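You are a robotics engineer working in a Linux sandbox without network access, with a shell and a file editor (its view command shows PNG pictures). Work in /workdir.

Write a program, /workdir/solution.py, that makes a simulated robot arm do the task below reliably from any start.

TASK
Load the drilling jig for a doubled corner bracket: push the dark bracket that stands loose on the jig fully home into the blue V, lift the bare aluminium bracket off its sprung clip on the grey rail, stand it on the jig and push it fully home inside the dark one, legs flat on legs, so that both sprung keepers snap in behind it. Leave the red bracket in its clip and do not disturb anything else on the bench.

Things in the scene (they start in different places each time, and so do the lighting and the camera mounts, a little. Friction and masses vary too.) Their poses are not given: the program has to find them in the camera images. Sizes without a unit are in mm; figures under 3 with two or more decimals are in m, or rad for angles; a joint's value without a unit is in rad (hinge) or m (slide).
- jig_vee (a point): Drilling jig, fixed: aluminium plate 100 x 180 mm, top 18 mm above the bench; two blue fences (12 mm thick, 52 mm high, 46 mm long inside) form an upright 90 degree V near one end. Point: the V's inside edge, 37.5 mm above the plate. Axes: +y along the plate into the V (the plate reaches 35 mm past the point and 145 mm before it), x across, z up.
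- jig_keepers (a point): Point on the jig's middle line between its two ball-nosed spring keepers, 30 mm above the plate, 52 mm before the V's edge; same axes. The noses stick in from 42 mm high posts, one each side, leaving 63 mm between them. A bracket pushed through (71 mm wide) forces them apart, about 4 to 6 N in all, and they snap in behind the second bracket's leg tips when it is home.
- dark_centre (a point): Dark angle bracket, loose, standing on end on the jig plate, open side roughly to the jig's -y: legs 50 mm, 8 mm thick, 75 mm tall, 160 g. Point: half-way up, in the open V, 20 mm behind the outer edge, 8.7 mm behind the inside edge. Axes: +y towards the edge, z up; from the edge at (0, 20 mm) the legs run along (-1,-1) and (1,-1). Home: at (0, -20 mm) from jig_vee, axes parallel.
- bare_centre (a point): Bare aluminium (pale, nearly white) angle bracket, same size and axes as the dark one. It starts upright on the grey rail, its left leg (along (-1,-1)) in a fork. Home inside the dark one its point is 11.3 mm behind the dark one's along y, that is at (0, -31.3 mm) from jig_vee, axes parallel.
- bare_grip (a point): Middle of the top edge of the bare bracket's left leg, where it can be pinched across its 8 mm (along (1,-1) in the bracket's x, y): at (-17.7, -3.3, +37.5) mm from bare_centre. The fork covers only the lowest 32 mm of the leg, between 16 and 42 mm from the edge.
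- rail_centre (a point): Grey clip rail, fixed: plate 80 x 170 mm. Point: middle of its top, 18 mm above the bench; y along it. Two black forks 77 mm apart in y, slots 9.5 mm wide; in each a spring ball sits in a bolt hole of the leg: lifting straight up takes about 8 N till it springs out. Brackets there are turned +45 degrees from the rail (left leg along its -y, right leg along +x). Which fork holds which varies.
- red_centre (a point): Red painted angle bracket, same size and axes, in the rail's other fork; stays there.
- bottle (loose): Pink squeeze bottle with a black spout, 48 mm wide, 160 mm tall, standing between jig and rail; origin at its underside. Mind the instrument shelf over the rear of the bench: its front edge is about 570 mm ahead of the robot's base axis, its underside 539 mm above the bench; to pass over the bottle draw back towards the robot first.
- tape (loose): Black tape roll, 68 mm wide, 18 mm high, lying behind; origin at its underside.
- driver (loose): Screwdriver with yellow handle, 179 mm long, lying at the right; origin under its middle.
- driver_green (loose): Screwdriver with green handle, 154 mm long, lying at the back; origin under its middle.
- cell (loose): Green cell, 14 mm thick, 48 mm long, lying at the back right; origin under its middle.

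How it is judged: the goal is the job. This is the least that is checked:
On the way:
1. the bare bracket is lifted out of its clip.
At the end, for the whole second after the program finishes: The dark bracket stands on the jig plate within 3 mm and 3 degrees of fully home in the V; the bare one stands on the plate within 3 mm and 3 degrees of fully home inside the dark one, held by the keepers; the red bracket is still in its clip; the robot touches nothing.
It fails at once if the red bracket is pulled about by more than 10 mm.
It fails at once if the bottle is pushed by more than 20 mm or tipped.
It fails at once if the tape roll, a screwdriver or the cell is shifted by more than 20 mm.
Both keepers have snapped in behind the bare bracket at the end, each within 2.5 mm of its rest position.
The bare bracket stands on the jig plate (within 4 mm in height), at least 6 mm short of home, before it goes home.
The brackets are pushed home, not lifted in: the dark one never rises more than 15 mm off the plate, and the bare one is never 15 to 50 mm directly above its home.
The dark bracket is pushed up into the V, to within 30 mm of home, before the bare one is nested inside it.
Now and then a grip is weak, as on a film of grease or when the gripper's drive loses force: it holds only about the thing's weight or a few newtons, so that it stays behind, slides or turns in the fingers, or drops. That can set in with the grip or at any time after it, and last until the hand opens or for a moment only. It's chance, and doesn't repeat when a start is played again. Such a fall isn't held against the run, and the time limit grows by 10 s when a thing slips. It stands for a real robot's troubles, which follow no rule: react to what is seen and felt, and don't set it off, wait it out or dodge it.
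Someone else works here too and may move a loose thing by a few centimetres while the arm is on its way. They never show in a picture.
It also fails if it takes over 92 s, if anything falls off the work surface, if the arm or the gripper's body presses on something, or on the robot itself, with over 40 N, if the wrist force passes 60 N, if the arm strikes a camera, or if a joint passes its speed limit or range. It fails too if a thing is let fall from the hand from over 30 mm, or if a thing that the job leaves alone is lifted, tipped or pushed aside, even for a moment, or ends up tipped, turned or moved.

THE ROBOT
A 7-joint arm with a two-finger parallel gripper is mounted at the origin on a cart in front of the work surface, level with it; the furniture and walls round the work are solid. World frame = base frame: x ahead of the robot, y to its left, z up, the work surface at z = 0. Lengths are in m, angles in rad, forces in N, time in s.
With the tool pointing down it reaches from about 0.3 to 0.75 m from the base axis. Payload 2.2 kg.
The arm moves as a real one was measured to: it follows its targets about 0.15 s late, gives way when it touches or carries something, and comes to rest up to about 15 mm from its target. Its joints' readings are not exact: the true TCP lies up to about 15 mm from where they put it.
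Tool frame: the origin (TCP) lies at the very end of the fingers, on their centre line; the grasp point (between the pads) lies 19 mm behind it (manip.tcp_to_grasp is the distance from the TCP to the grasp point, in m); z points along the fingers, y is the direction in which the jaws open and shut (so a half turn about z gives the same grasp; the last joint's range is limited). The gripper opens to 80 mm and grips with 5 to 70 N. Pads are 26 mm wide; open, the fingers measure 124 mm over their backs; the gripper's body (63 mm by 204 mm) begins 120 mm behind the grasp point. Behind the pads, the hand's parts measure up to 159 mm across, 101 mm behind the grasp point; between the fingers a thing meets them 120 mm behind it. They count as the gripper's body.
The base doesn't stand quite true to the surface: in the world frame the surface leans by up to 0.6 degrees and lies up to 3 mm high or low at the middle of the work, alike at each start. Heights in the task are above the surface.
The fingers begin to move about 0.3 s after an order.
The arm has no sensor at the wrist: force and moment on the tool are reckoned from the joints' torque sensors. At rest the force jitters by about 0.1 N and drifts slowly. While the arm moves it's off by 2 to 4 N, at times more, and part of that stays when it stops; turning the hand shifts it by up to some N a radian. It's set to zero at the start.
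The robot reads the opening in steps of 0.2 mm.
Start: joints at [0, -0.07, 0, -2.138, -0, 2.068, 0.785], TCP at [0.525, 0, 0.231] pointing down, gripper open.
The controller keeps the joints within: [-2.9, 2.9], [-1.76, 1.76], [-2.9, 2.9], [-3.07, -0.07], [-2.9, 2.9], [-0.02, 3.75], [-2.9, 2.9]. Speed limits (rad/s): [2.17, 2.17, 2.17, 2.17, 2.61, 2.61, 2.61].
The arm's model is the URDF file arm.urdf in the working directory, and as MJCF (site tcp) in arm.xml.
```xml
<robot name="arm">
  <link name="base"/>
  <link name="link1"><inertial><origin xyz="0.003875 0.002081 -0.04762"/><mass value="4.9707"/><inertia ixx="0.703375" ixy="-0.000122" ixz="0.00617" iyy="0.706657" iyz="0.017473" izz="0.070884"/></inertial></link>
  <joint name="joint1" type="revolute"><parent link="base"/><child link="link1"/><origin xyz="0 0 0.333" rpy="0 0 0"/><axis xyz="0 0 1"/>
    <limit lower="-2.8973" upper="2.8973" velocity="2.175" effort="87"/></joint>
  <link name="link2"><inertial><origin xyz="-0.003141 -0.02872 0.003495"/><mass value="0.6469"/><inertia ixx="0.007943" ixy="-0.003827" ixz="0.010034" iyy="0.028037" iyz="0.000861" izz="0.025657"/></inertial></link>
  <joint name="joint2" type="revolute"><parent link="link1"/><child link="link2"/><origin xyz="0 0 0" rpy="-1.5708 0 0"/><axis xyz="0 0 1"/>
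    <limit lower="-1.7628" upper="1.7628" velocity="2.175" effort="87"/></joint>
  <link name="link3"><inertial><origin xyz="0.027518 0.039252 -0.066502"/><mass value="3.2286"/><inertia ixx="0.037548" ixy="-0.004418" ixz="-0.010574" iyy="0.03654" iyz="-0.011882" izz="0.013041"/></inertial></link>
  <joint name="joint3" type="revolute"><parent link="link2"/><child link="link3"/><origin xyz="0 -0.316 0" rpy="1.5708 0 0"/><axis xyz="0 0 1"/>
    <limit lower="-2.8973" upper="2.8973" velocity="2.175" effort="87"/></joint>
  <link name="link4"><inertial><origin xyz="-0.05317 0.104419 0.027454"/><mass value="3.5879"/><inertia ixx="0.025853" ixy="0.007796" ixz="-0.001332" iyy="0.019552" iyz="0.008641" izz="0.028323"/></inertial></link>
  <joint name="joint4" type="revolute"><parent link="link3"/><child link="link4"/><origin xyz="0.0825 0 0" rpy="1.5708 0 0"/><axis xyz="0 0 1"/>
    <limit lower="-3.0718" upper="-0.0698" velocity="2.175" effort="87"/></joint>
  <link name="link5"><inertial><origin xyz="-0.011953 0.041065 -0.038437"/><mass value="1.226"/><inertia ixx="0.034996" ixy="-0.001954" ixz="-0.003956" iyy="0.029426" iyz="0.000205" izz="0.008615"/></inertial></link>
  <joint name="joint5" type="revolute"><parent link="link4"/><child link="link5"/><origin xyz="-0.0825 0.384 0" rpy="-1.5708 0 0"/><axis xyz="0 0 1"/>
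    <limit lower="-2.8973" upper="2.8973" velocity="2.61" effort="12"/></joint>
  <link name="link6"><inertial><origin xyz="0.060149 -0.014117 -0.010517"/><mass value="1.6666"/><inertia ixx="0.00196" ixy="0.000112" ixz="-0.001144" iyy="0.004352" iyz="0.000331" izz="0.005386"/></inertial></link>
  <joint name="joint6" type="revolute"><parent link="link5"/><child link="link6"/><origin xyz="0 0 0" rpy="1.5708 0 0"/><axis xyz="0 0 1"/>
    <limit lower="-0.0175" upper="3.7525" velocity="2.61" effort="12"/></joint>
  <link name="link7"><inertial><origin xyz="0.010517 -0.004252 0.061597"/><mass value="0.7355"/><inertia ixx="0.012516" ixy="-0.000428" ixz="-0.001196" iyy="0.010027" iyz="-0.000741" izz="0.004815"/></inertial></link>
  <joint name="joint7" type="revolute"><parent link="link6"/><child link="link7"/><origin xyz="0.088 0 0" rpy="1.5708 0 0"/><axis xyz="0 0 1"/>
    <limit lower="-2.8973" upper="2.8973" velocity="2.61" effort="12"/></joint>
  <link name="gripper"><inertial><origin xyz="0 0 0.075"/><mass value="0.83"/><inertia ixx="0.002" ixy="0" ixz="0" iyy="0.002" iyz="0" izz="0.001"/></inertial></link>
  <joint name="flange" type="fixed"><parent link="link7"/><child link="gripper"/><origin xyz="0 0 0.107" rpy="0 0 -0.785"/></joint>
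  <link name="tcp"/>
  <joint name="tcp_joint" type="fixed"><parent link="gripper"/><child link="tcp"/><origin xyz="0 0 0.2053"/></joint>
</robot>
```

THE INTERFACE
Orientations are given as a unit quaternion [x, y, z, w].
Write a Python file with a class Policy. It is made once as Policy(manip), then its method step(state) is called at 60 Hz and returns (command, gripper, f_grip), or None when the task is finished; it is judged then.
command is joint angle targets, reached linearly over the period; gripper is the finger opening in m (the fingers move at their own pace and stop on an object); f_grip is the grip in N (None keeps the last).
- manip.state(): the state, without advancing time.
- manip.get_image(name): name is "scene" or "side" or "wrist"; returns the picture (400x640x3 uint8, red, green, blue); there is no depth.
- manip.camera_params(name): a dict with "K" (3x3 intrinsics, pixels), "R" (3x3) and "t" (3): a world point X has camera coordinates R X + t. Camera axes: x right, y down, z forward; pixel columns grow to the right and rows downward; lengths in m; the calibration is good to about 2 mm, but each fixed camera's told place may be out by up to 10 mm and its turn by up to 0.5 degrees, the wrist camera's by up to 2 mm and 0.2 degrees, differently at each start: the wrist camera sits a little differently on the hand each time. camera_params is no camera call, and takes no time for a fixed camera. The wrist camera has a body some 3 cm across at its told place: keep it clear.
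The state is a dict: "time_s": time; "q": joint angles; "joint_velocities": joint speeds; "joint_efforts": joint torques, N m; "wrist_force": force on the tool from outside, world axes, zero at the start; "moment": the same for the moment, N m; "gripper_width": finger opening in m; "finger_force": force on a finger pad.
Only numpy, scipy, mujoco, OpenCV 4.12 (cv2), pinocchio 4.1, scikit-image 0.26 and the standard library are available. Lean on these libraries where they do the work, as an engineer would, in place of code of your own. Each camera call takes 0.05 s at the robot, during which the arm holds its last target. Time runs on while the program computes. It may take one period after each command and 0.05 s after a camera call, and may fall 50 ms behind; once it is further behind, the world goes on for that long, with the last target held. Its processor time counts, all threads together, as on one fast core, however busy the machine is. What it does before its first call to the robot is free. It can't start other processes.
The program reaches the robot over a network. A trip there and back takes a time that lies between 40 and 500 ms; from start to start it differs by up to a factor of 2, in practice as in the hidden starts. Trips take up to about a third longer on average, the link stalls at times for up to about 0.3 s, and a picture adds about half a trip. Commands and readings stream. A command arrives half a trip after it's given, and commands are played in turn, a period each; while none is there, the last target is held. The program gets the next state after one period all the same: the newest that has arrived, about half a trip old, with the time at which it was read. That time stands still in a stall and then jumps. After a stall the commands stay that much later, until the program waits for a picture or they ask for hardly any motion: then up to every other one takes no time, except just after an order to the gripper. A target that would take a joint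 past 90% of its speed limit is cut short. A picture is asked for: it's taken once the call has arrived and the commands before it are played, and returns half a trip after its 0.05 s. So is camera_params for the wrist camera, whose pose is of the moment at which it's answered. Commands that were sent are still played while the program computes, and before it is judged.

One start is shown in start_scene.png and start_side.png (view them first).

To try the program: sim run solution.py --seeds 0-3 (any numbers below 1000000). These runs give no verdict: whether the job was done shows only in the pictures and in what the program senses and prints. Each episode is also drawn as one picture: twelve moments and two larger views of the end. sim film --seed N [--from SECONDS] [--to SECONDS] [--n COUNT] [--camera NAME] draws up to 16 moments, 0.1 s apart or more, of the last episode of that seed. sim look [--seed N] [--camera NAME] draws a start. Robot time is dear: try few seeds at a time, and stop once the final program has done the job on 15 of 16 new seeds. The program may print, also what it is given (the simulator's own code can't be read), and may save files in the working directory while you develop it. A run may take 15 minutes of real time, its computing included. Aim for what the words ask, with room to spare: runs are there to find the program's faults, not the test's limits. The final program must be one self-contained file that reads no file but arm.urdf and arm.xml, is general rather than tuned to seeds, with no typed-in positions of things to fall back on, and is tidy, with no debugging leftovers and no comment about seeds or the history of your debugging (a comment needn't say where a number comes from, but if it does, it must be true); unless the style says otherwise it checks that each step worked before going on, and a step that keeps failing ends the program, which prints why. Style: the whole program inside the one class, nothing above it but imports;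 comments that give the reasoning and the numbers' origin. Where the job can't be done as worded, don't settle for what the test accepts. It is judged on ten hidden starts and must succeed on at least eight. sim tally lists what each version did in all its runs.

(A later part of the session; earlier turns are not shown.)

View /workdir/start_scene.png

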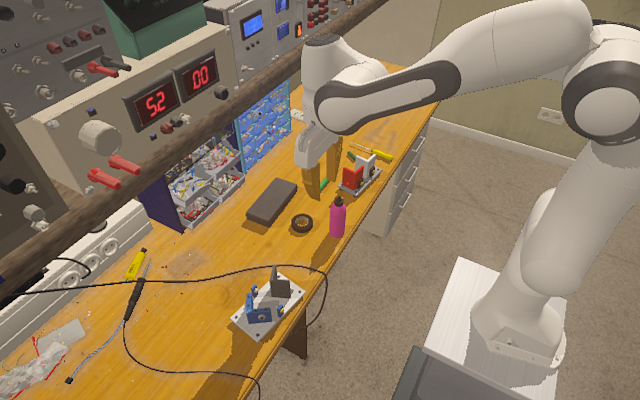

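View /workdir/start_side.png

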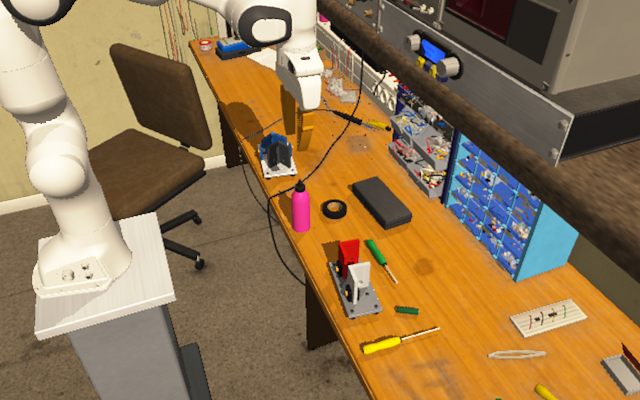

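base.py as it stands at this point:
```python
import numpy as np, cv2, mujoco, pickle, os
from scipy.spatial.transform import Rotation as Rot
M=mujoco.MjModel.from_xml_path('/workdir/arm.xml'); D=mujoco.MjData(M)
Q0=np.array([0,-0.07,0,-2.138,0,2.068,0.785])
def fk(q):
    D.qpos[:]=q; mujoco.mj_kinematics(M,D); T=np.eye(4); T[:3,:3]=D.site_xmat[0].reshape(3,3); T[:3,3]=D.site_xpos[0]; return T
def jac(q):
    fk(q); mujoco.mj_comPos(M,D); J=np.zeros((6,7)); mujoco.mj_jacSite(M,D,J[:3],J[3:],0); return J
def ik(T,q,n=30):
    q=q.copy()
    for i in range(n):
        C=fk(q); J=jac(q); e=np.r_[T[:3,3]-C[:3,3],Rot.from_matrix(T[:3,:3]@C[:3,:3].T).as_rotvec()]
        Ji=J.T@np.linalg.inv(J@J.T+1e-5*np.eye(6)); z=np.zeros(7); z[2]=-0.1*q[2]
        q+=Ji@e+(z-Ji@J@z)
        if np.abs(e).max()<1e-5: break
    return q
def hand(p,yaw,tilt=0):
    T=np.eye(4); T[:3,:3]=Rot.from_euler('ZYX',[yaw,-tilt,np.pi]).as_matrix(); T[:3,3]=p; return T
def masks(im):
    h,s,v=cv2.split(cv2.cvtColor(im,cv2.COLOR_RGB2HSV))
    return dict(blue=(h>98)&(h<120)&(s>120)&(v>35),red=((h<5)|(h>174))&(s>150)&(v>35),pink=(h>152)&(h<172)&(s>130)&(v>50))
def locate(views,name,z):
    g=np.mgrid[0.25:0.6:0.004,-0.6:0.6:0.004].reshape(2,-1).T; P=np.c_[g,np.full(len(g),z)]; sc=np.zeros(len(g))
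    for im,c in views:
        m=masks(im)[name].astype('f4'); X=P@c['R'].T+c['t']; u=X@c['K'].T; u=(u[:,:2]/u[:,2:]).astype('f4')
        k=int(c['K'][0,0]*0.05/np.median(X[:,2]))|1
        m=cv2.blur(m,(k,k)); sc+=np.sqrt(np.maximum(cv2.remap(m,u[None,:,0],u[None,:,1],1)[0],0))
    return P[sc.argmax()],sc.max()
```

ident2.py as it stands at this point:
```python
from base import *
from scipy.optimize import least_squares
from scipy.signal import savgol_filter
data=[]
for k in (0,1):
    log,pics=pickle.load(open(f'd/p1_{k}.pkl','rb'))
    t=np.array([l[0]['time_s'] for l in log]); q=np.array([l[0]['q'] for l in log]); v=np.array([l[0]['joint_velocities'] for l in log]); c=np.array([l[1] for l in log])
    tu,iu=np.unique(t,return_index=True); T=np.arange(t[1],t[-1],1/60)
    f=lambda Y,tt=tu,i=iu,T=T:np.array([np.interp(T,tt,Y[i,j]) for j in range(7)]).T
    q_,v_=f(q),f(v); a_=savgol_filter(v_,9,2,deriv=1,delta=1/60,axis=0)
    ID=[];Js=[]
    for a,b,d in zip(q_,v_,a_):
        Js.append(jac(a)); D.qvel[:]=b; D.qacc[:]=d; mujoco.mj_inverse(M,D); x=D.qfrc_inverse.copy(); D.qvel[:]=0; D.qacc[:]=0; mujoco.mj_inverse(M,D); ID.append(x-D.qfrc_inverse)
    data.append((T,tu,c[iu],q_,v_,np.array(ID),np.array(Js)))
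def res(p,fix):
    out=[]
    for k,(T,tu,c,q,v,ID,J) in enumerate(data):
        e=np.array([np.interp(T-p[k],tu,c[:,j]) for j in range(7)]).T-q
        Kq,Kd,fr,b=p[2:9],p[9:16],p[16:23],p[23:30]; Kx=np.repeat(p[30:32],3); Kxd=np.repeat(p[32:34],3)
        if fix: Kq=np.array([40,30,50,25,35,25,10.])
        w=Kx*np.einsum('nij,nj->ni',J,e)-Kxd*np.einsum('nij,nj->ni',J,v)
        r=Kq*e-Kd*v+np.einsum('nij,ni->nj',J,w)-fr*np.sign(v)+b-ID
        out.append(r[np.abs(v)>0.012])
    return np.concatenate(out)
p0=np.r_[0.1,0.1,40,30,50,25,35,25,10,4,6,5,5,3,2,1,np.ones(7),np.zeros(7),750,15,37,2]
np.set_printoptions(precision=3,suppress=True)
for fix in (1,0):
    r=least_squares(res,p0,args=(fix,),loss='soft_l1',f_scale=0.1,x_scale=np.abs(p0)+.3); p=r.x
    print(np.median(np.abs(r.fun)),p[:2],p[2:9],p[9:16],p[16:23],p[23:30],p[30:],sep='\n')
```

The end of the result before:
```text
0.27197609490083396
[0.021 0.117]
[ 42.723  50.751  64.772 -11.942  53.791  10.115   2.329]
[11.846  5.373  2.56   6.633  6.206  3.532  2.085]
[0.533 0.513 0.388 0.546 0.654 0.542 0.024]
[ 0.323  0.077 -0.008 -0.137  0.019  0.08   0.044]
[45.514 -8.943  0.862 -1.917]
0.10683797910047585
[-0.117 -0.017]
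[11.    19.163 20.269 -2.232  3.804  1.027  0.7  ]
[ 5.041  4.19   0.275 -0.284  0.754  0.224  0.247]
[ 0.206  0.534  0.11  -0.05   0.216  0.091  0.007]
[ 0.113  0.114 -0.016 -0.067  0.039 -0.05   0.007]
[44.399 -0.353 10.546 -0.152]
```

```bash
cd /workdir; cat > armsim.py <<'E'
import numpy as np, mujoco
class Arm:
    def __init__(s,p,q0):
        s.m=mujoco.MjModel.from_xml_path('/workdir/arm.xml'); m=s.m; m.opt.timestep=1/480; m.opt.gravity[:]=0; m.opt.integrator=3
        s.Kq,Kd,fr,s.b=p[0:7],p[7:14],p[14:21],p[21:28]; s.Kx=np.repeat(p[28:30],3); s.Kxd=np.repeat(p[30:32],3)
        m.dof_damping[:]=np.abs(Kd); m.dof_frictionloss[:]=np.abs(fr); m.dof_solimp[:,:2]=0.999; m.dof_solref[:,0]=0.005
        s.d=mujoco.MjData(m); s.d.qpos[:]=q0; mujoco.mj_forward(m,s.d); s.J=np.zeros((6,7)); s.F=np.zeros(6)
    def step(s,c):
        m,d,J=s.m,s.d,s.J
        mujoco.mj_jacSite(m,d,J[:3],J[3:],0); K=np.diag(s.Kq)+J.T@(s.Kx[:,None]*J); B=J.T@(s.Kxd[:,None]*J); b=s.b+J.T@s.F
        for i in range(4):
            d.qfrc_applied[:]=K@(c-d.qpos)-B@d.qvel+b; mujoco.mj_step(m,d,2)
        return d.qpos.copy()
E
cat > ident3.py <<'E'
import os; os.environ['OMP_NUM_THREADS']='1'
from base import *; from armsim import Arm
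from multiprocessing import Pool
data=[]
for k in (0,1):
    log,pics=pickle.load(open(f'd/p1_{k}.pkl','rb'))
    t=np.array([l[0]['time_s'] for l in log]); q=np.array([l[0]['q'] for l in log]); c=np.array([l[1] for l in log])
    tu,iu=np.unique(t,return_index=True); T=np.arange(t[1],t[-1],1/60)
    data.append((T,tu,c[iu],np.array([np.interp(T,tu,q[iu,j]) for j in range(7)]).T))
def res(p):
    o=[]
    for k,(T,tu,c,q) in enumerate(data):
        C=np.array([np.interp(T-p[32+k],tu,c[:,j]) for j in range(7)]).T; a=Arm(p,q[0]); o.append(np.array([a.step(x) for x in C])-q)
    return np.nan_to_num(np.concatenate(o).ravel())
p0=np.r_[40,30,50,25,35,25,10,4,6,5,5,3,2,1,.8,.8,.8,.8,.7,.7,.3,np.zeros(7),750,15,37,2,.07,.07]; sc=np.abs(p0)+np.r_[np.zeros(21),np.ones(7)*.5,np.zeros(6)]
np.set_printoptions(precision=3,suppress=True,linewidth=150)
p=p0.copy()
with Pool(4) as P:
  for it in range(14):
    r=res(p); J=(np.array(P.map(res,[p+0.02*sc*e for e in np.eye(34)]))-r).T/0.02; w=1/np.sqrt(1+(r/0.002)**2)
    A=J.T@(w[:,None]*J); g=J.T@(w*r); c=[p-sc*np.linalg.solve(A+l*np.eye(34),g) for l in (1e-3,1e-2,.1,1)]
    e=[np.abs(x).mean() for x in P.map(res,c)]; print(np.abs(r).mean(),min(e)); p=c[np.argmin(e)]
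print(p[:28].reshape(4,7),p[28:]); np.save('d/arm.npy',p)
E
time python ident3.py
```

```text
0.00985486407915999 0.004043262280752026
0.004043262280752026 0.002977444125640024
0.002977444125640024 0.002575644665008041
0.002575644665008041 0.002437032521907603
0.002437032521907603 0.0023664300437248034
0.0023664300437248034 0.002354993986258485
0.002354993986258485 0.002352532483064889
0.002352532483064889 0.002352441045731315
0.002352441045731315 0.0023524080382130073
0.0023524080382130073 0.0023523947972791865
0.0023523947972791865 0.0023523858513994204
0.0023523858513994204 0.0023523847758685663
0.0023523847758685663 0.002352386461346535
0.002352386461346535 0.002352390201203647
[[47.143 75.717 37.296 22.603 76.485 42.854 27.642]
 [ 6.138  9.539  6.173  5.798  5.886  3.672  2.777]
 [ 0.875  1.69   0.769  0.525  2.127  1.543  0.695]
 [-0.45   0.917 -0.671 -0.467 -0.123 -0.02   0.031]] [528.506  16.813  20.872   2.42    0.164   0.189]

real	0m40.801s
user	2m19.528s
sys	0m0.547s
```

```bash
cd /workdir; for s in $(seq 9 32); do sim look --seed $s --camera wrist >/dev/null; done; python -c "
import cv2,numpy as np
ims=[cv2.imread(f'pics/look_{i}.png')[20:240] for i in range(16,40)]
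cv2.imwrite('m.png',np.vstack([np.hstack(ims[i:i+3]) for i in range(0,24,3)]))
import pickle
a=pickle.load(open('d/p1_1.pkl','rb'))[1]; b=pickle.load(open('d/p1_0.pkl','rb'))[1]
z=lambda im,x,y:cv2.resize(im[y:y+250,x:x+200,::-1],None,fx=3,fy=3,interpolation=cv2.INTER_CUBIC)
cv2.imwrite('m1.png',np.hstack([z(a[4][1],260,40),z(b[4][1],260,40),z(a[9][1],280,20)]))"
```

View /workdir/m.png

View /workdir/m1.png

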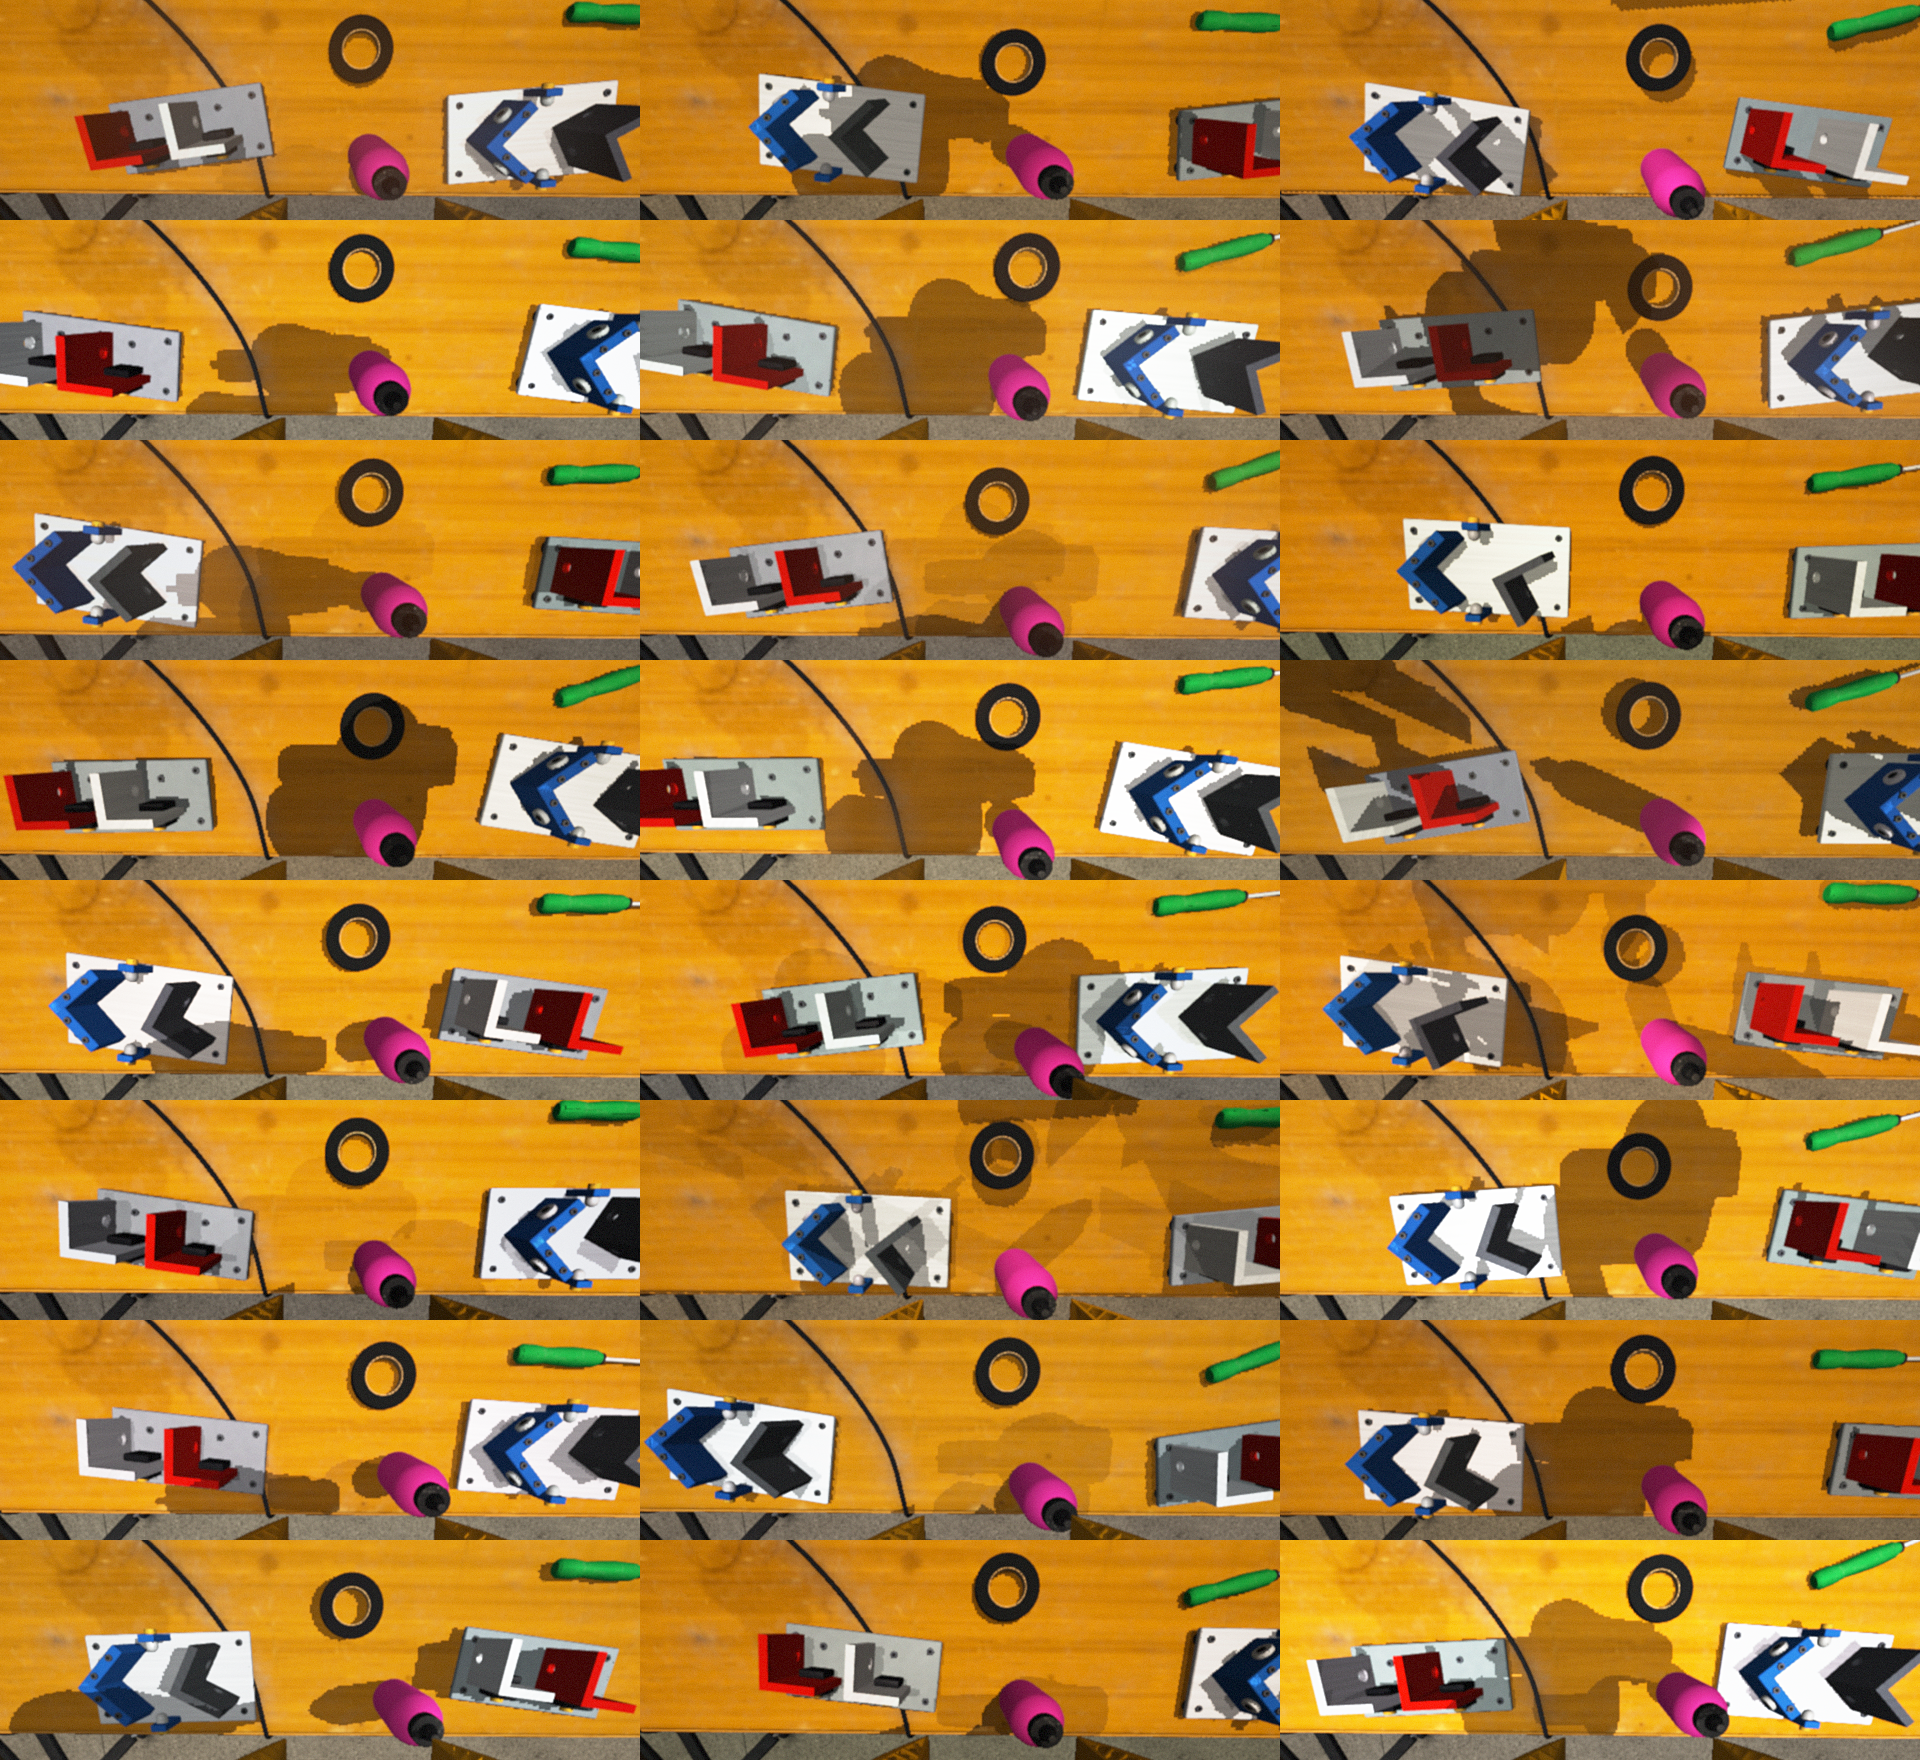

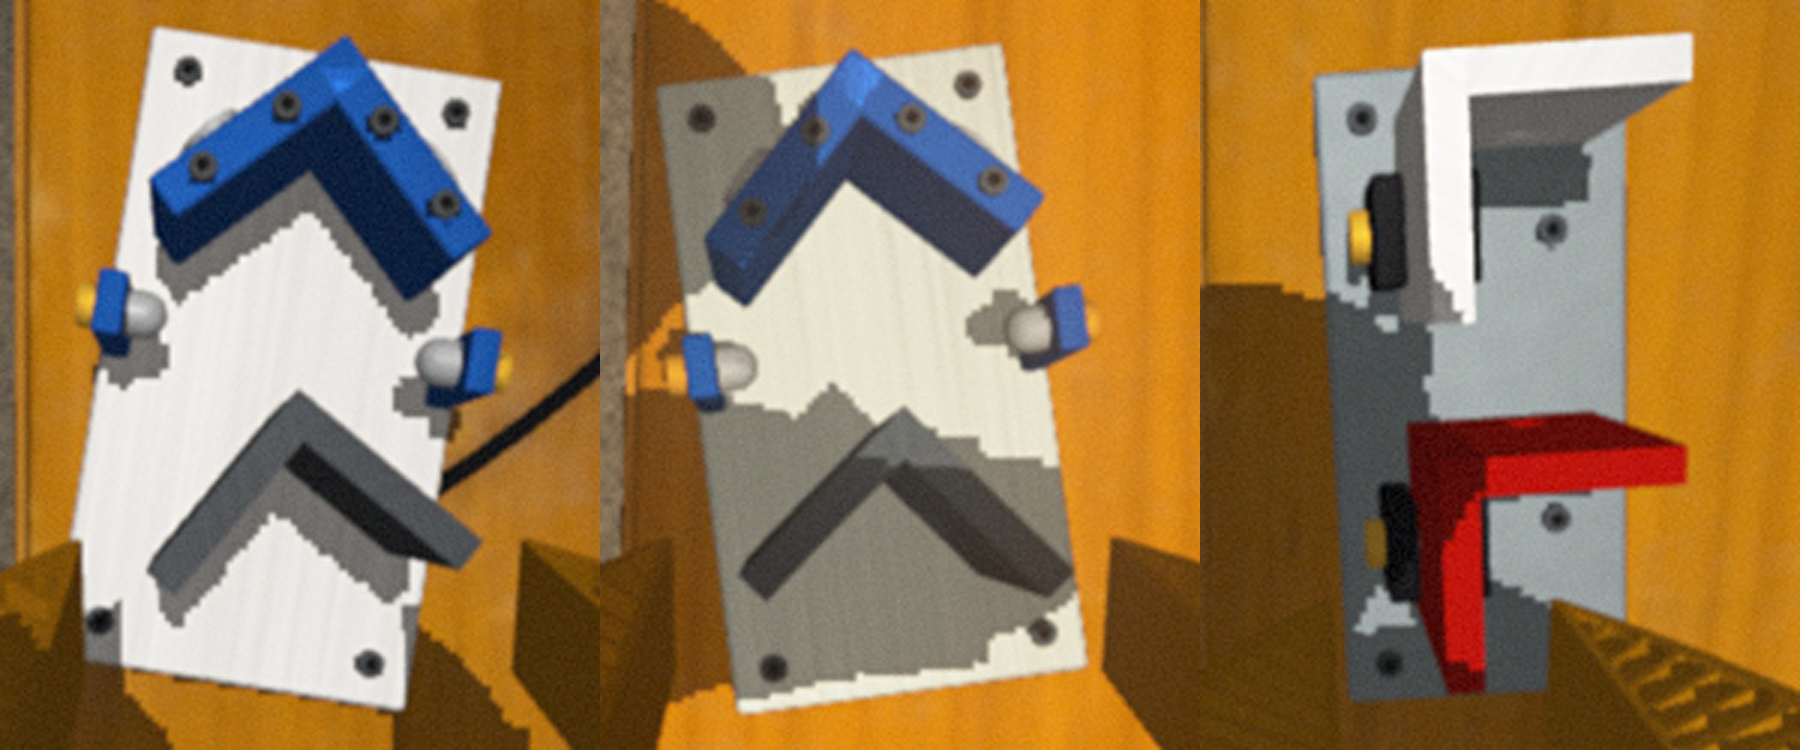

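```bash
cd /workdir; cat > fing.py <<'E'
from base import *
np.set_printoptions(precision=4,suppress=True)
out=[]
for k in (0,1):
    log,pics=pickle.load(open(f'd/p1_{k}.pkl','rb'))
    for n,im,c,st in pics:
        if n=='wrist':
            T=np.eye(4); T[:3,:3]=c['R']; T[:3,3]=c['t']; X=np.linalg.inv(T@fk(st['q'])); print(X[:3,3],Rot.from_matrix(X[:3,:3]).as_rotvec(),st['gripper_width'])
    n,im,c,st=pics[5]
    # rectify plane x=13mm
    y,z=np.meshgrid(np.arange(-60,60,.2),np.arange(10,-130,-.2)); P=np.stack([y*0+13,y,z,y*0+1000],-1)/1000
    u=(P@np.linalg.inv(X).T)[...,:3]@c['K'].T; u=(u[...,:2]/u[...,2:]).astype('f4'); r=cv2.remap(im[...,::-1].copy(),u[...,0],u[...,1],1); r=(255*(r/255)**.6).astype('u1')
    for i in range(0,700,50): cv2.line(r,(0,i),(600,i),(255,255,255)); cv2.line(r,(i,0),(i,700),(255,255,255))
    out.append(r)
cv2.imwrite('m.png',np.hstack(out))
E
python fing.py
```

View /workdir/m.png

```text
[ 0.0641 -0.0216 -0.185 ] [-0.1749 -0.1762  1.5634] 0.080444
[ 0.0641 -0.0216 -0.185 ] [-0.1749 -0.1762  1.5634] 0.079968
[ 0.0641 -0.0216 -0.185 ] [-0.1749 -0.1762  1.5634] 0.079968
[ 0.0641 -0.0216 -0.185 ] [-0.1749 -0.1762  1.5634] 0.000476
[ 0.0641 -0.0216 -0.185 ] [-0.1749 -0.1763  1.5634] 0.039984
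[ 0.0641 -0.0216 -0.185 ] [-0.1749 -0.1762  1.5634] 0.039984
[ 0.0641 -0.0216 -0.185 ] [-0.1749 -0.1762  1.5634] 0.080444
[ 0.0641 -0.0216 -0.185 ] [-0.1749 -0.1762  1.5634] 0.079968
[ 0.0641 -0.0216 -0.185 ] [-0.1749 -0.1763  1.5634] 0.079968
[ 0.0641 -0.0216 -0.185 ] [-0.1749 -0.1763  1.5634] 0.000476
[ 0.0641 -0.0216 -0.185 ] [-0.1749 -0.1762  1.5634] 0.039984
[ 0.0641 -0.0216 -0.185 ] [-0.1749 -0.1762  1.5634] 0.039984
```

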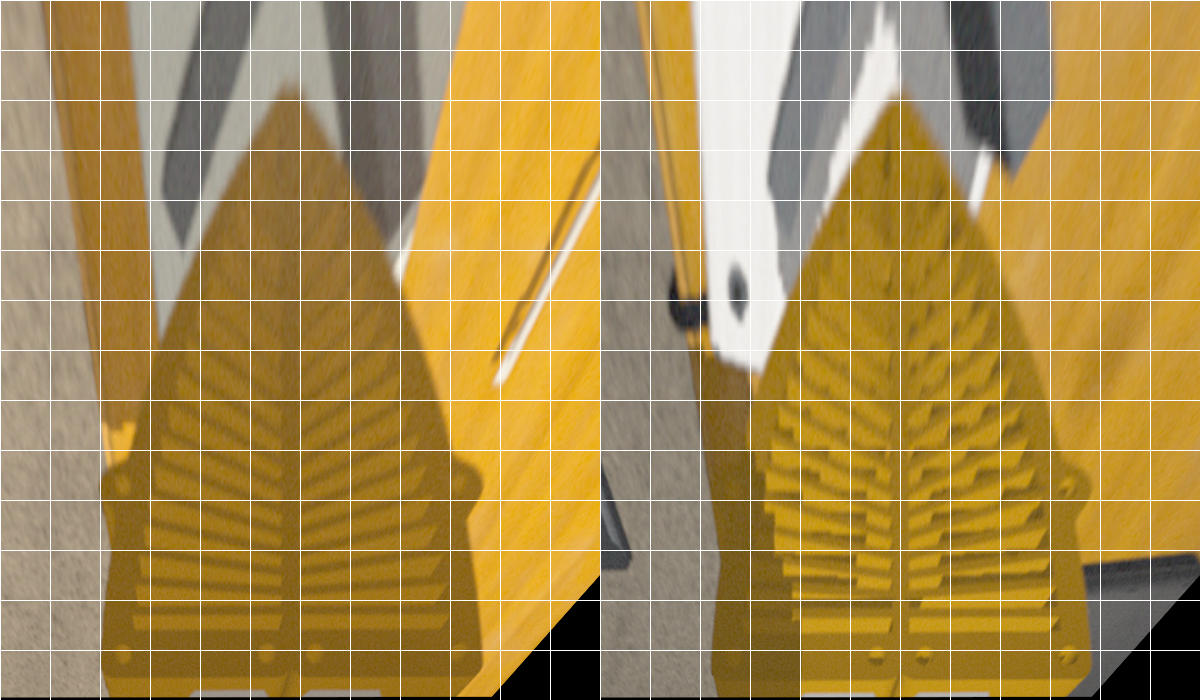

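```bash
cd /workdir; cat > part_vision.py <<'E'
    # ------------------------------------------------------------------ geometry

    @staticmethod
    def pose(xyz=(0, 0, 0), yaw=0.0, rotation=None):
        T = np.eye(4)
        T[:3, :3] = Rotation.from_rotvec([0, 0, yaw]).as_matrix() if rotation is None else rotation
        T[:3, 3] = xyz
        return T

    @classmethod
    def twist(cls, x):
        """Pose from three shifts and a rotation vector."""
        return cls.pose(x[:3], rotation=Rotation.from_rotvec(x[3:]).as_matrix())

    @staticmethod
    def apply(T, points):
        return np.asarray(points) @ T[:3, :3].T + T[:3, 3]

    @staticmethod
    def heading(T):
        return np.arctan2(T[1, 0], T[0, 0])

    @staticmethod
    def angle(T):
        return Rotation.from_matrix(T[:3, :3]).magnitude()

    @classmethod
    def prism(cls, outline, z0, z1, colour, boxes, foot=True):
        """Model of an upright prism with an anticlockwise outline.

        'mark' holds points on its edges (point, direction, outward) and 'skin' points on its
        faces (point, outward, colour class); 'boxes' (pose, half size) are what it hides behind it.
        """
        outline, up = np.c_[outline, np.zeros(len(outline))], np.array([0, 0, 1.0])
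        sides = np.roll(outline, -1, 0) - outline
        along = sides / np.linalg.norm(sides, axis=1, keepdims=True)
        outward = np.cross(along, up)
        mark, skin = [], []

        def spread(start, span, pitch):
            count = max(2, round(np.linalg.norm(span) / pitch))
            return start + np.outer((np.arange(count) + 0.5) / count, span)

        for i, corner in enumerate(outline):
            mark += [np.r_[p, along[i], outward[i] + up] for p in spread(corner + z1 * up, sides[i], 0.004)]
            if foot:
                mark += [np.r_[p, along[i], outward[i]] for p in spread(corner + z0 * up, sides[i], 0.006)]
                mark += [np.r_[p, up, outward[i] + outward[i - 1]]
                         for p in spread(corner + z0 * up, (z1 - z0) * up, 0.012)]
            for p in spread(corner, sides[i], 0.012):
                skin.append(np.r_[p + z1 * up - 0.003 * outward[i], up, colour])
                if foot:
                    skin.append(np.r_[p + (z0 + z1) / 2 * up, outward[i], colour])
        boxes = [(cls.pose([*centre, (z0 + z1) / 2], yaw), np.array([*half, (z1 - z0) / 2]))
                 for centre, half, yaw in boxes]
        return {"mark": np.array(mark), "skin": np.array(skin), "boxes": boxes}

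    @classmethod
    def block(cls, x0, x1, y0, y1, z0, z1, colour, foot=True):
        box = ((x0 + x1) / 2, (y0 + y1) / 2), ((x1 - x0) / 2, (y1 - y0) / 2), 0.0
        return cls.prism([(x0, y0), (x1, y0), (x1, y1), (x0, y1)], z0, z1, colour, [box], foot)

    @classmethod
    def vee(cls, edge_y, leg, thick, height, colour):
        """A right angle standing on z = 0, its outer edge at (0, edge_y) and open towards -y."""
        edge, left, right = np.array([0, edge_y]), np.array([-1, -1]) / 2 ** 0.5, np.array([1, -1]) / 2 ** 0.5
        outline = [edge + a * left + b * right
                   for a, b in ((0, 0), (leg, 0), (leg, thick), (thick, thick), (thick, leg), (0, leg))]
        boxes = [(edge + (leg * left + thick * right) / 2, (leg / 2, thick / 2), np.pi / 4),
                 (edge + (leg * right + thick * left) / 2, (leg / 2, thick / 2), -np.pi / 4)]
        return cls.prism(outline, 0.0, height, colour, boxes)

    @classmethod
    def placed(cls, model, T):
        mark, skin, R = model["mark"], model["skin"], T[:3, :3]
        return {"mark": np.c_[cls.apply(T, mark[:, :3]), mark[:, 3:6] @ R.T, mark[:, 6:] @ R.T],
                "skin": np.c_[cls.apply(T, skin[:, :3]), skin[:, 3:6] @ R.T, skin[:, 6]],
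                "boxes": [(T @ B, half) for B, half in model["boxes"]]}

    @staticmethod
    def joined(*models):
        return {"mark": np.vstack([m["mark"] for m in models]), "skin": np.vstack([m["skin"] for m in models]),
                "boxes": [box for m in models for box in m["boxes"]]}

    # ------------------------------------------------------------------ vision

    @staticmethod
    def colours(image):
        """One mask for each colour class, in the order BLUE, RED, PINK, GREY, DARK, PALE."""
        hue, sat, val = cv2.split(cv2.cvtColor(cv2.GaussianBlur(image, (3, 3), 0), cv2.COLOR_RGB2HSV))
        grey = (sat < 70) | (val < 35)
        return np.array([(hue > 98) & (hue < 122) & (sat > 90) & (val > 25),
                         ((hue < 5) | (hue > 174)) & (sat > 140) & (val > 30),
                         (hue > 152) & (hue < 172) & (sat > 130) & (val > 50),
                         grey,
                         grey * np.clip((170 - val.astype(np.float32)) / 110, 0, 1),
                         grey & (val > 60)], np.float32)

    @staticmethod
    def project(view, points):
        image = points @ view["P"][:, :3].T + view["P"][:, 3]
        return image[..., :2] / image[..., 2:]

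    def make_view(self, image, K, camera, hand=None, width=None):
        """Prepare a picture for matching. 'camera' is the camera's pose in the world."""
        view = {"P": K @ np.linalg.inv(camera)[:3], "eye": camera[:3, 3], "hand": hand}
        # The square root evens out the contrast of edges in light and in shadow.
        tone = cv2.GaussianBlur(np.sqrt(image.astype(np.float32)), (0, 0), 0.8)
        view["slope"] = [cv2.Sobel(tone, -1, dx, 1 - dx, scale=1 / 8) for dx in (1, 0)]
        # Maps 0-7: is there an edge nearby whose normal lies at k * 22.5 degrees? Then the colours.
        gx, gy = view["slope"]
        xx, xy, yy = (cv2.transform(a * b, np.ones((1, 3)) / 3) for a, b in ((gx, gx), (gx, gy), (gy, gy)))
        size, normal = cv2.cartToPolar(xx - yy, 2 * xy)
        strength = size / (size + self.EDGE ** 2)
        maps = [cv2.GaussianBlur(strength * np.maximum(np.cos(normal - np.float32(k * np.pi / 4)), 0) ** 2, (0, 0), 1.2)
                for k in range(8)]
        view["maps"] = np.concatenate([maps, self.colours(image)])
        view["free"] = np.zeros(image.shape[:2], np.uint8)
        view["free"][3:-3, 3:-3] = 1
        if hand is not None:
            for side in (-1, 1):
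                hull = [(x, side * (width / 2 + y), -s) for s, thick in self.FINGER
                        for x in (-0.014, 0.014) for y in (-0.002, thick + 0.003)]
                outline = cv2.convexHull(self.project(view, self.apply(hand, hull)).astype(np.int32))
                cv2.fillConvexPoly(view["free"], outline, 0)
        return view

    def in_sight(self, view, points, boxes):
        """Which points are in the picture, and hidden neither by the fingers nor by a box."""
        column, row = np.rint(self.project(view, points)).astype(int).T
        seen = view["free"][row.clip(0, 399), column.clip(0, 639)] > 0
        for B, half in boxes:
            start, ray = (points - B[:3, 3]) @ B[:3, :3], (view["eye"] - points) @ B[:3, :3] + 1e-12
            a, b = (-half - start) / ray, (half - start) / ray
            seen &= np.maximum(np.minimum(a, b).max(1), 0) > np.maximum(a, b).min(1)
        return seen

    def features(self, view, model, T, others):
        """The model's visible edge points with their image normals, and its visible face points."""
        model = self.placed(model, T)
        mark, skin = model["mark"], model["skin"]
        probes = np.vstack([mark[:, :3] + 3e-4 * mark[:, 6:], skin[:, :3] + 3e-4 * skin[:, 3:6]])
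        seen = self.in_sight(view, probes, model["boxes"] + list(others))
        mark, skin = mark[seen[:len(mark)]], skin[seen[len(mark):]]
        tangent = self.project(view, mark[:, :3] + 0.001 * mark[:, 3:6]) - self.project(view, mark[:, :3])
        length = np.linalg.norm(tangent, axis=1)
        # An edge that points at the camera has no direction in the picture.
        keep = length > 0.15 * length.max(initial=0)
        return mark[keep, :3], (tangent[:, ::-1] * [1, -1])[keep] / length[keep, None], skin

    def match(self, view, model, T, others, shifts, thin=1):
        """How well edges and colours agree with the model at T, for each world shift: 0 to 1."""
        points, normals, skin = self.features(view, model, T, others)
        if len(points) < 20 or len(skin) < 3:
            return np.zeros(len(shifts))
        direction = np.rint(np.arctan2(normals[:, 1], normals[:, 0]) * 8 / np.pi).astype(int) % 8
        means = []
        for P, layer in ((points[::thin], direction[::thin]), (skin[::thin, :3], 8 + skin[::thin, 6].astype(int))):
            image = (P @ view["P"][:, :3].T + view["P"][:, 3]).T.astype(np.float32)
            image = image[:, None] + (view["P"][:, :3] @ shifts.T).astype(np.float32)[:, :, None]
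            column, row = np.rint(image[:2] / image[2]).astype(np.int32)
            means.append(view["maps"][layer, row.clip(0, 399), column.clip(0, 639)].mean(1))
        return means[0] * (0.2 + 0.8 * means[1])

    def refine(self, view, model, T, spread, others=(), pivot=None):
        """Pull the model's edges onto the picture's; return the pose and its match.

        'spread' is how far each of the six freedoms, in the frame 'pivot', is expected to be out.
        """
        pivot = T if pivot is None else pivot
        local, spread, x = np.linalg.inv(pivot) @ T, np.asarray(spread) + 1e-7, np.zeros(6)
        for reach in (4, 3, 2, 2, 1.5):
            frame = pivot @ self.twist(x)
            points, normals, _ = self.features(view, model, frame @ local, others)
            if len(points) < 20:
                return T, 0.0
            pixels, steps = self.project(view, points), np.arange(-reach, reach + 0.1, 0.25)
            comb = (pixels[:, None] + steps[:, None] * normals[:, None]).astype(np.float32)
            across = sum(cv2.remap(g, comb[..., 0], comb[..., 1], cv2.INTER_CUBIC) * normals[:, k, None, None]
                         for k, g in enumerate(view["slope"]))
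            across = np.mean(across ** 2, 2)
            crest = (across >= np.roll(across, 1, 1)) & (across >= np.roll(across, -1, 1))
            crest[:, [0, -1]] = False
            merit = crest * across / (across + self.EDGE ** 2) * np.exp(-(steps / reach) ** 2)
            miss = steps[merit.argmax(1)]
            weight = merit.max(1) / (1 + (miss / (0.4 * reach)) ** 2)
            body = self.apply(np.linalg.inv(frame), points)
            J = np.array([((self.project(view, self.apply(pivot @ self.twist(x + d), body)) - pixels) * normals).sum(1)
                          for d in 1e-5 * np.eye(6)]).T / 1e-5
            x += np.linalg.solve(J.T @ (weight[:, None] * J) + np.diag(spread ** -2.0),
                                 J.T @ (weight * miss) - x / spread ** 2)
        T = pivot @ self.twist(x) @ local
        return T, self.match(view, model, T, others, np.zeros((1, 3)))[0]

    def search(self, view, model, poses, shifts, spread, others=(), pivot=None, tries=4):
        """Try every pose at every world shift, refine the best few, return the winner and its match."""
        scores = np.array([self.match(view, model, T, others, shifts, thin=2) for T in poses])
        starts = [self.pose(shifts[scores[i].argmax()]) @ poses[i] for i in np.argsort(-scores.max(1))[:tries]]
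        return max((self.refine(view, model, T, spread, others, pivot) for T in starts), key=lambda fit: fit[1])

    @staticmethod
    def grid(x, y, z=0.0, pitch=0.002):
        """Shifts up to +-x, +-y, +-z. Height shows less in a view from above, so its pitch is coarser."""
        axes = [step * np.arange(-round(r / step), round(r / step) + 1) for r, step in ((x, pitch), (y, pitch), (z, 0.008))]
        return np.stack(np.meshgrid(*axes), -1).reshape(-1, 3)

    def turned(self, T, limit, pitch):
        """T turned about its z in steps of 'pitch' up to +-limit degrees."""
        return [T @ self.pose(yaw=a) for a in np.radians(np.arange(-limit, limit + 0.1, pitch))]

    def spot(self, views, colour, height):
        """Where, in reach and at this height, do the cameras agree on a patch of this colour?"""
        floor = self.grid(0.75, 0.75, pitch=0.005) + [0, 0, height]
        reach = np.hypot(floor[:, 0], floor[:, 1])
        floor = floor[(reach > 0.3) & (reach < 0.75) & (floor[:, 0] > 0.3) & (floor[:, 0] < self.SHELF_X + 0.06)]
        votes = np.zeros(len(floor))
        for view in views:
            # Average over 50 mm, about the size of the things sought.
            metre = np.linalg.norm(self.project(view, floor.mean(0) + [0.001, 0, 0]) - self.project(view, floor.mean(0))) * 1000
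            share = cv2.blur(view["maps"][8 + colour] * view["free"], (int(0.05 * metre) | 1,) * 2)
            pixels = self.project(view, floor).astype(np.float32)
            votes += np.sqrt(cv2.remap(share, pixels[None, :, 0], pixels[None, :, 1], cv2.INTER_LINEAR)[0].clip(0))
        return floor[votes.argmax()] if votes.max() > 1.0 else None
E
cat > vt.py <<'E'
import numpy as np, cv2, pickle, time
from scipy.spatial.transform import Rotation
from base import fk
cv2.setNumThreads(1)
exec('''class V:
    BLUE,RED,PINK,GREY,DARK,PALE=range(6); EDGE=0.2; SHELF_X=.57
    FINGER=((0,0.002),(0.038,0.022),(0.075,0.038),(0.12,0.04))
'''+open('part_vision.py').read())
s=V()
def draw(im,view,items,z=2):
    im=cv2.resize(im[...,::-1],None,fx=z,fy=z,interpolation=cv2.INTER_CUBIC)
    boxes=[b for m,T in items for b in s.placed(m,T)['boxes']]
    for (m,T),c in zip(items,[(0,255,0),(0,0,255),(255,0,255),(255,255,0)]*2):
        p,_,_=s.features(view,m,T,boxes)
        for u in s.project(view,p): cv2.circle(im,tuple(np.rint((u+.5)*z-.5).astype(int)),1,c,-1)
    return im
jig=s.joined(s.block(-.05,.05,-.145,.035,-.018,0,s.GREY,False),s.vee(.012*2**.5,.058,.012,.052,s.BLUE),s.block(.0435,.05,-.06,-.044,0,.042,s.BLUE),s.block(-.05,-.0435,-.06,-.044,0,.042,s.BLUE))
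dark,bare,red=[s.vee(.02,.05,.008,.075,c) for c in (s.DARK,s.PALE,s.RED)]
plate=s.block(-.04,.04,-.085,.085,-.018,0,s.GREY,False)
def cam(c):
    T=np.eye(4); T[:3,:3]=c['R']; T[:3,3]=c['t']; return np.linalg.inv(T)
def mk(p): return s.make_view(p[1],p[2]['K'],cam(p[2]),*((fk(p[3]['q']),p[3]['gripper_width']) if p[0]=='wrist' else ()))
def show(T): return np.r_[T[:3,3]*1e3,np.degrees(Rotation.from_matrix(T[:3,:3]).as_rotvec())].round(1)
np.set_printoptions(suppress=True,linewidth=150)
FREE=[.01,.01,.01,.02,.02,.1]; FLAT=[.005,.005,0,0,0,.1]
if __name__=='__main__':
  out=[]
  for k in (0,1):
    log,pics=pickle.load(open(f'd/p1_{k}.pkl','rb'))
    t=time.time(); vs=[mk(p) for p in pics[:3]]; print('mk',(time.time()-t)/3)
    J,R,B=[s.spot(vs,c,h) for c,h in ((0,.05),(1,.06),(2,.08))]; print(J,R,B)
    for i in (3,4,5):
        v=mk(pics[i]); t=time.time()
        T,sc=s.search(v,jig,s.turned(s.pose([J[0],J[1]+.01,.018]),20,2.5),s.grid(.03,.03,.016,.003),FREE); t1=time.time()
        D,sd=s.search(v,dark,s.turned(T@s.pose([0,-.08,0]),45,3),s.grid(.03,.06),FLAT,s.placed(jig,T)['boxes'])
        print(show(T),sc,show(np.linalg.inv(T)@D),sd,t1-t,time.time()-t1)
        if i==4: out.append(draw(pics[i][1],v,[(jig,T),(dark,D)],3)[60:900,750:1400])
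    for i in (8,9):
        v=mk(pics[i]); 
        T,sc=s.search(v,red,s.turned(s.pose([R[0],R[1],.018],np.pi/4),20,4),s.grid(.03,.03,.016),FREE)
        P,sp=s.search(v,plate,s.turned(T@s.pose(yaw=-np.pi/4),0,1),s.grid(.03,.07),FLAT,s.placed(red,T)['boxes'])
        Bt,sb=max([s.refine(v,bare,T@s.pose(yaw=-np.pi/4)@s.pose([0,d,0],np.pi/4),FLAT,s.placed(red,T)['boxes']) for d in (-.077,.077)],key=lambda f:f[1])
        print(show(T),sc,show(np.linalg.inv(P)@T),sp,show(np.linalg.inv(P)@Bt),sb)
        if i==9: out.append(draw(pics[i][1],v,[(plate,P),(red,T),(bare,Bt)],3)[60:1200,750:1400][:840] if k else draw(pics[i][1],v,[(plate,P),(red,T),(bare,Bt)],3)[360:1200,750:1400])
  cv2.imwrite('m.png',np.vstack([np.hstack(out[:2]),np.hstack(out[2:])]))
E
OMP_NUM_THREADS=1 python vt.py
```

View /workdir/m.png

```text
mk 0.04305410385131836
[ 0.53 -0.23  0.05] [0.545 0.34  0.06 ] [ 0.51  -0.045  0.08 ]
[ 527.8 -227.9   18.4   -1.4    0.1    8.3] 0.5742987 [ -4.6 -90.5  -0.3   0.   -0.   -6.8] 0.51209444 0.14085984230041504 0.07447361946105957
[ 528.4 -225.1   18.2   -1.5    0.1    8.4] 0.61180514 [ -4.7 -90.4  -0.3   0.   -0.   -7.2] 0.58915913 0.15531516075134277 0.07587814331054688
[ 528.5 -224.4   16.9   -1.2    0.2    8.3] 0.5922737 [ -5.  -90.3  -0.3  -0.   -0.   -6.8] 0.5631298 0.14226365089416504 0.08019042015075684
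[547.9 326.4  21.9  -0.4  -1.1  42.7] 0.53173804 [-5.8 57.2 -0.  -0.   0.  45.1] 0.7524873 [ -6.  -22.3  -0.   -0.    0.   46.7] 0.44637796
[544.6 327.4  26.2  -0.5  -1.3  43.2] 0.57363313 [-5.4 57.1  0.1  0.  -0.  45.1] 0.7055642 [ -5.4 -20.3   0.1   0.   -0.   45.2] 0.70339525
mk 0.027020772298177082
[0.54 0.21 0.05] [ 0.54 -0.22  0.06] [ 0.495 -0.04   0.08 ]
[560.5 214.2  23.5  -0.2  -0.5  -9.8] 0.63889724 [  4.2 -89.   -0.1  -0.   -0.   14.1] 0.6016626 0.12494897842407227 0.06751608848571777
[559.2 216.3  22.5  -0.3  -0.6  -9.6] 0.640863 [  4.2 -89.1  -0.1   0.   -0.   13.8] 0.57555 0.1548783779144287 0.06588292121887207
[559.3 216.7  21.6  -0.2  -0.5  -9.6] 0.63459224 [  4.1 -89.2  -0.1  -0.   -0.   13.9] 0.5896758 0.14113569259643555 0.07794022560119629
[ 546.5 -237.3   16.2   -1.6   -0.1   49. ] 0.70126885 [ -5.3 -18.7  -0.4   0.    0.   44.8] 0.7906628 [-5.2 59.7 -0.4  0.   0.  45.6] 0.6664788
[ 545.5 -233.9   22.    -1.6   -0.1   49.4] 0.730479 [ -5.  -20.1  -0.4   0.    0.   45.1] 0.68291414 [-5.3 57.5 -0.4  0.   0.  45.7] 0.7339085
```

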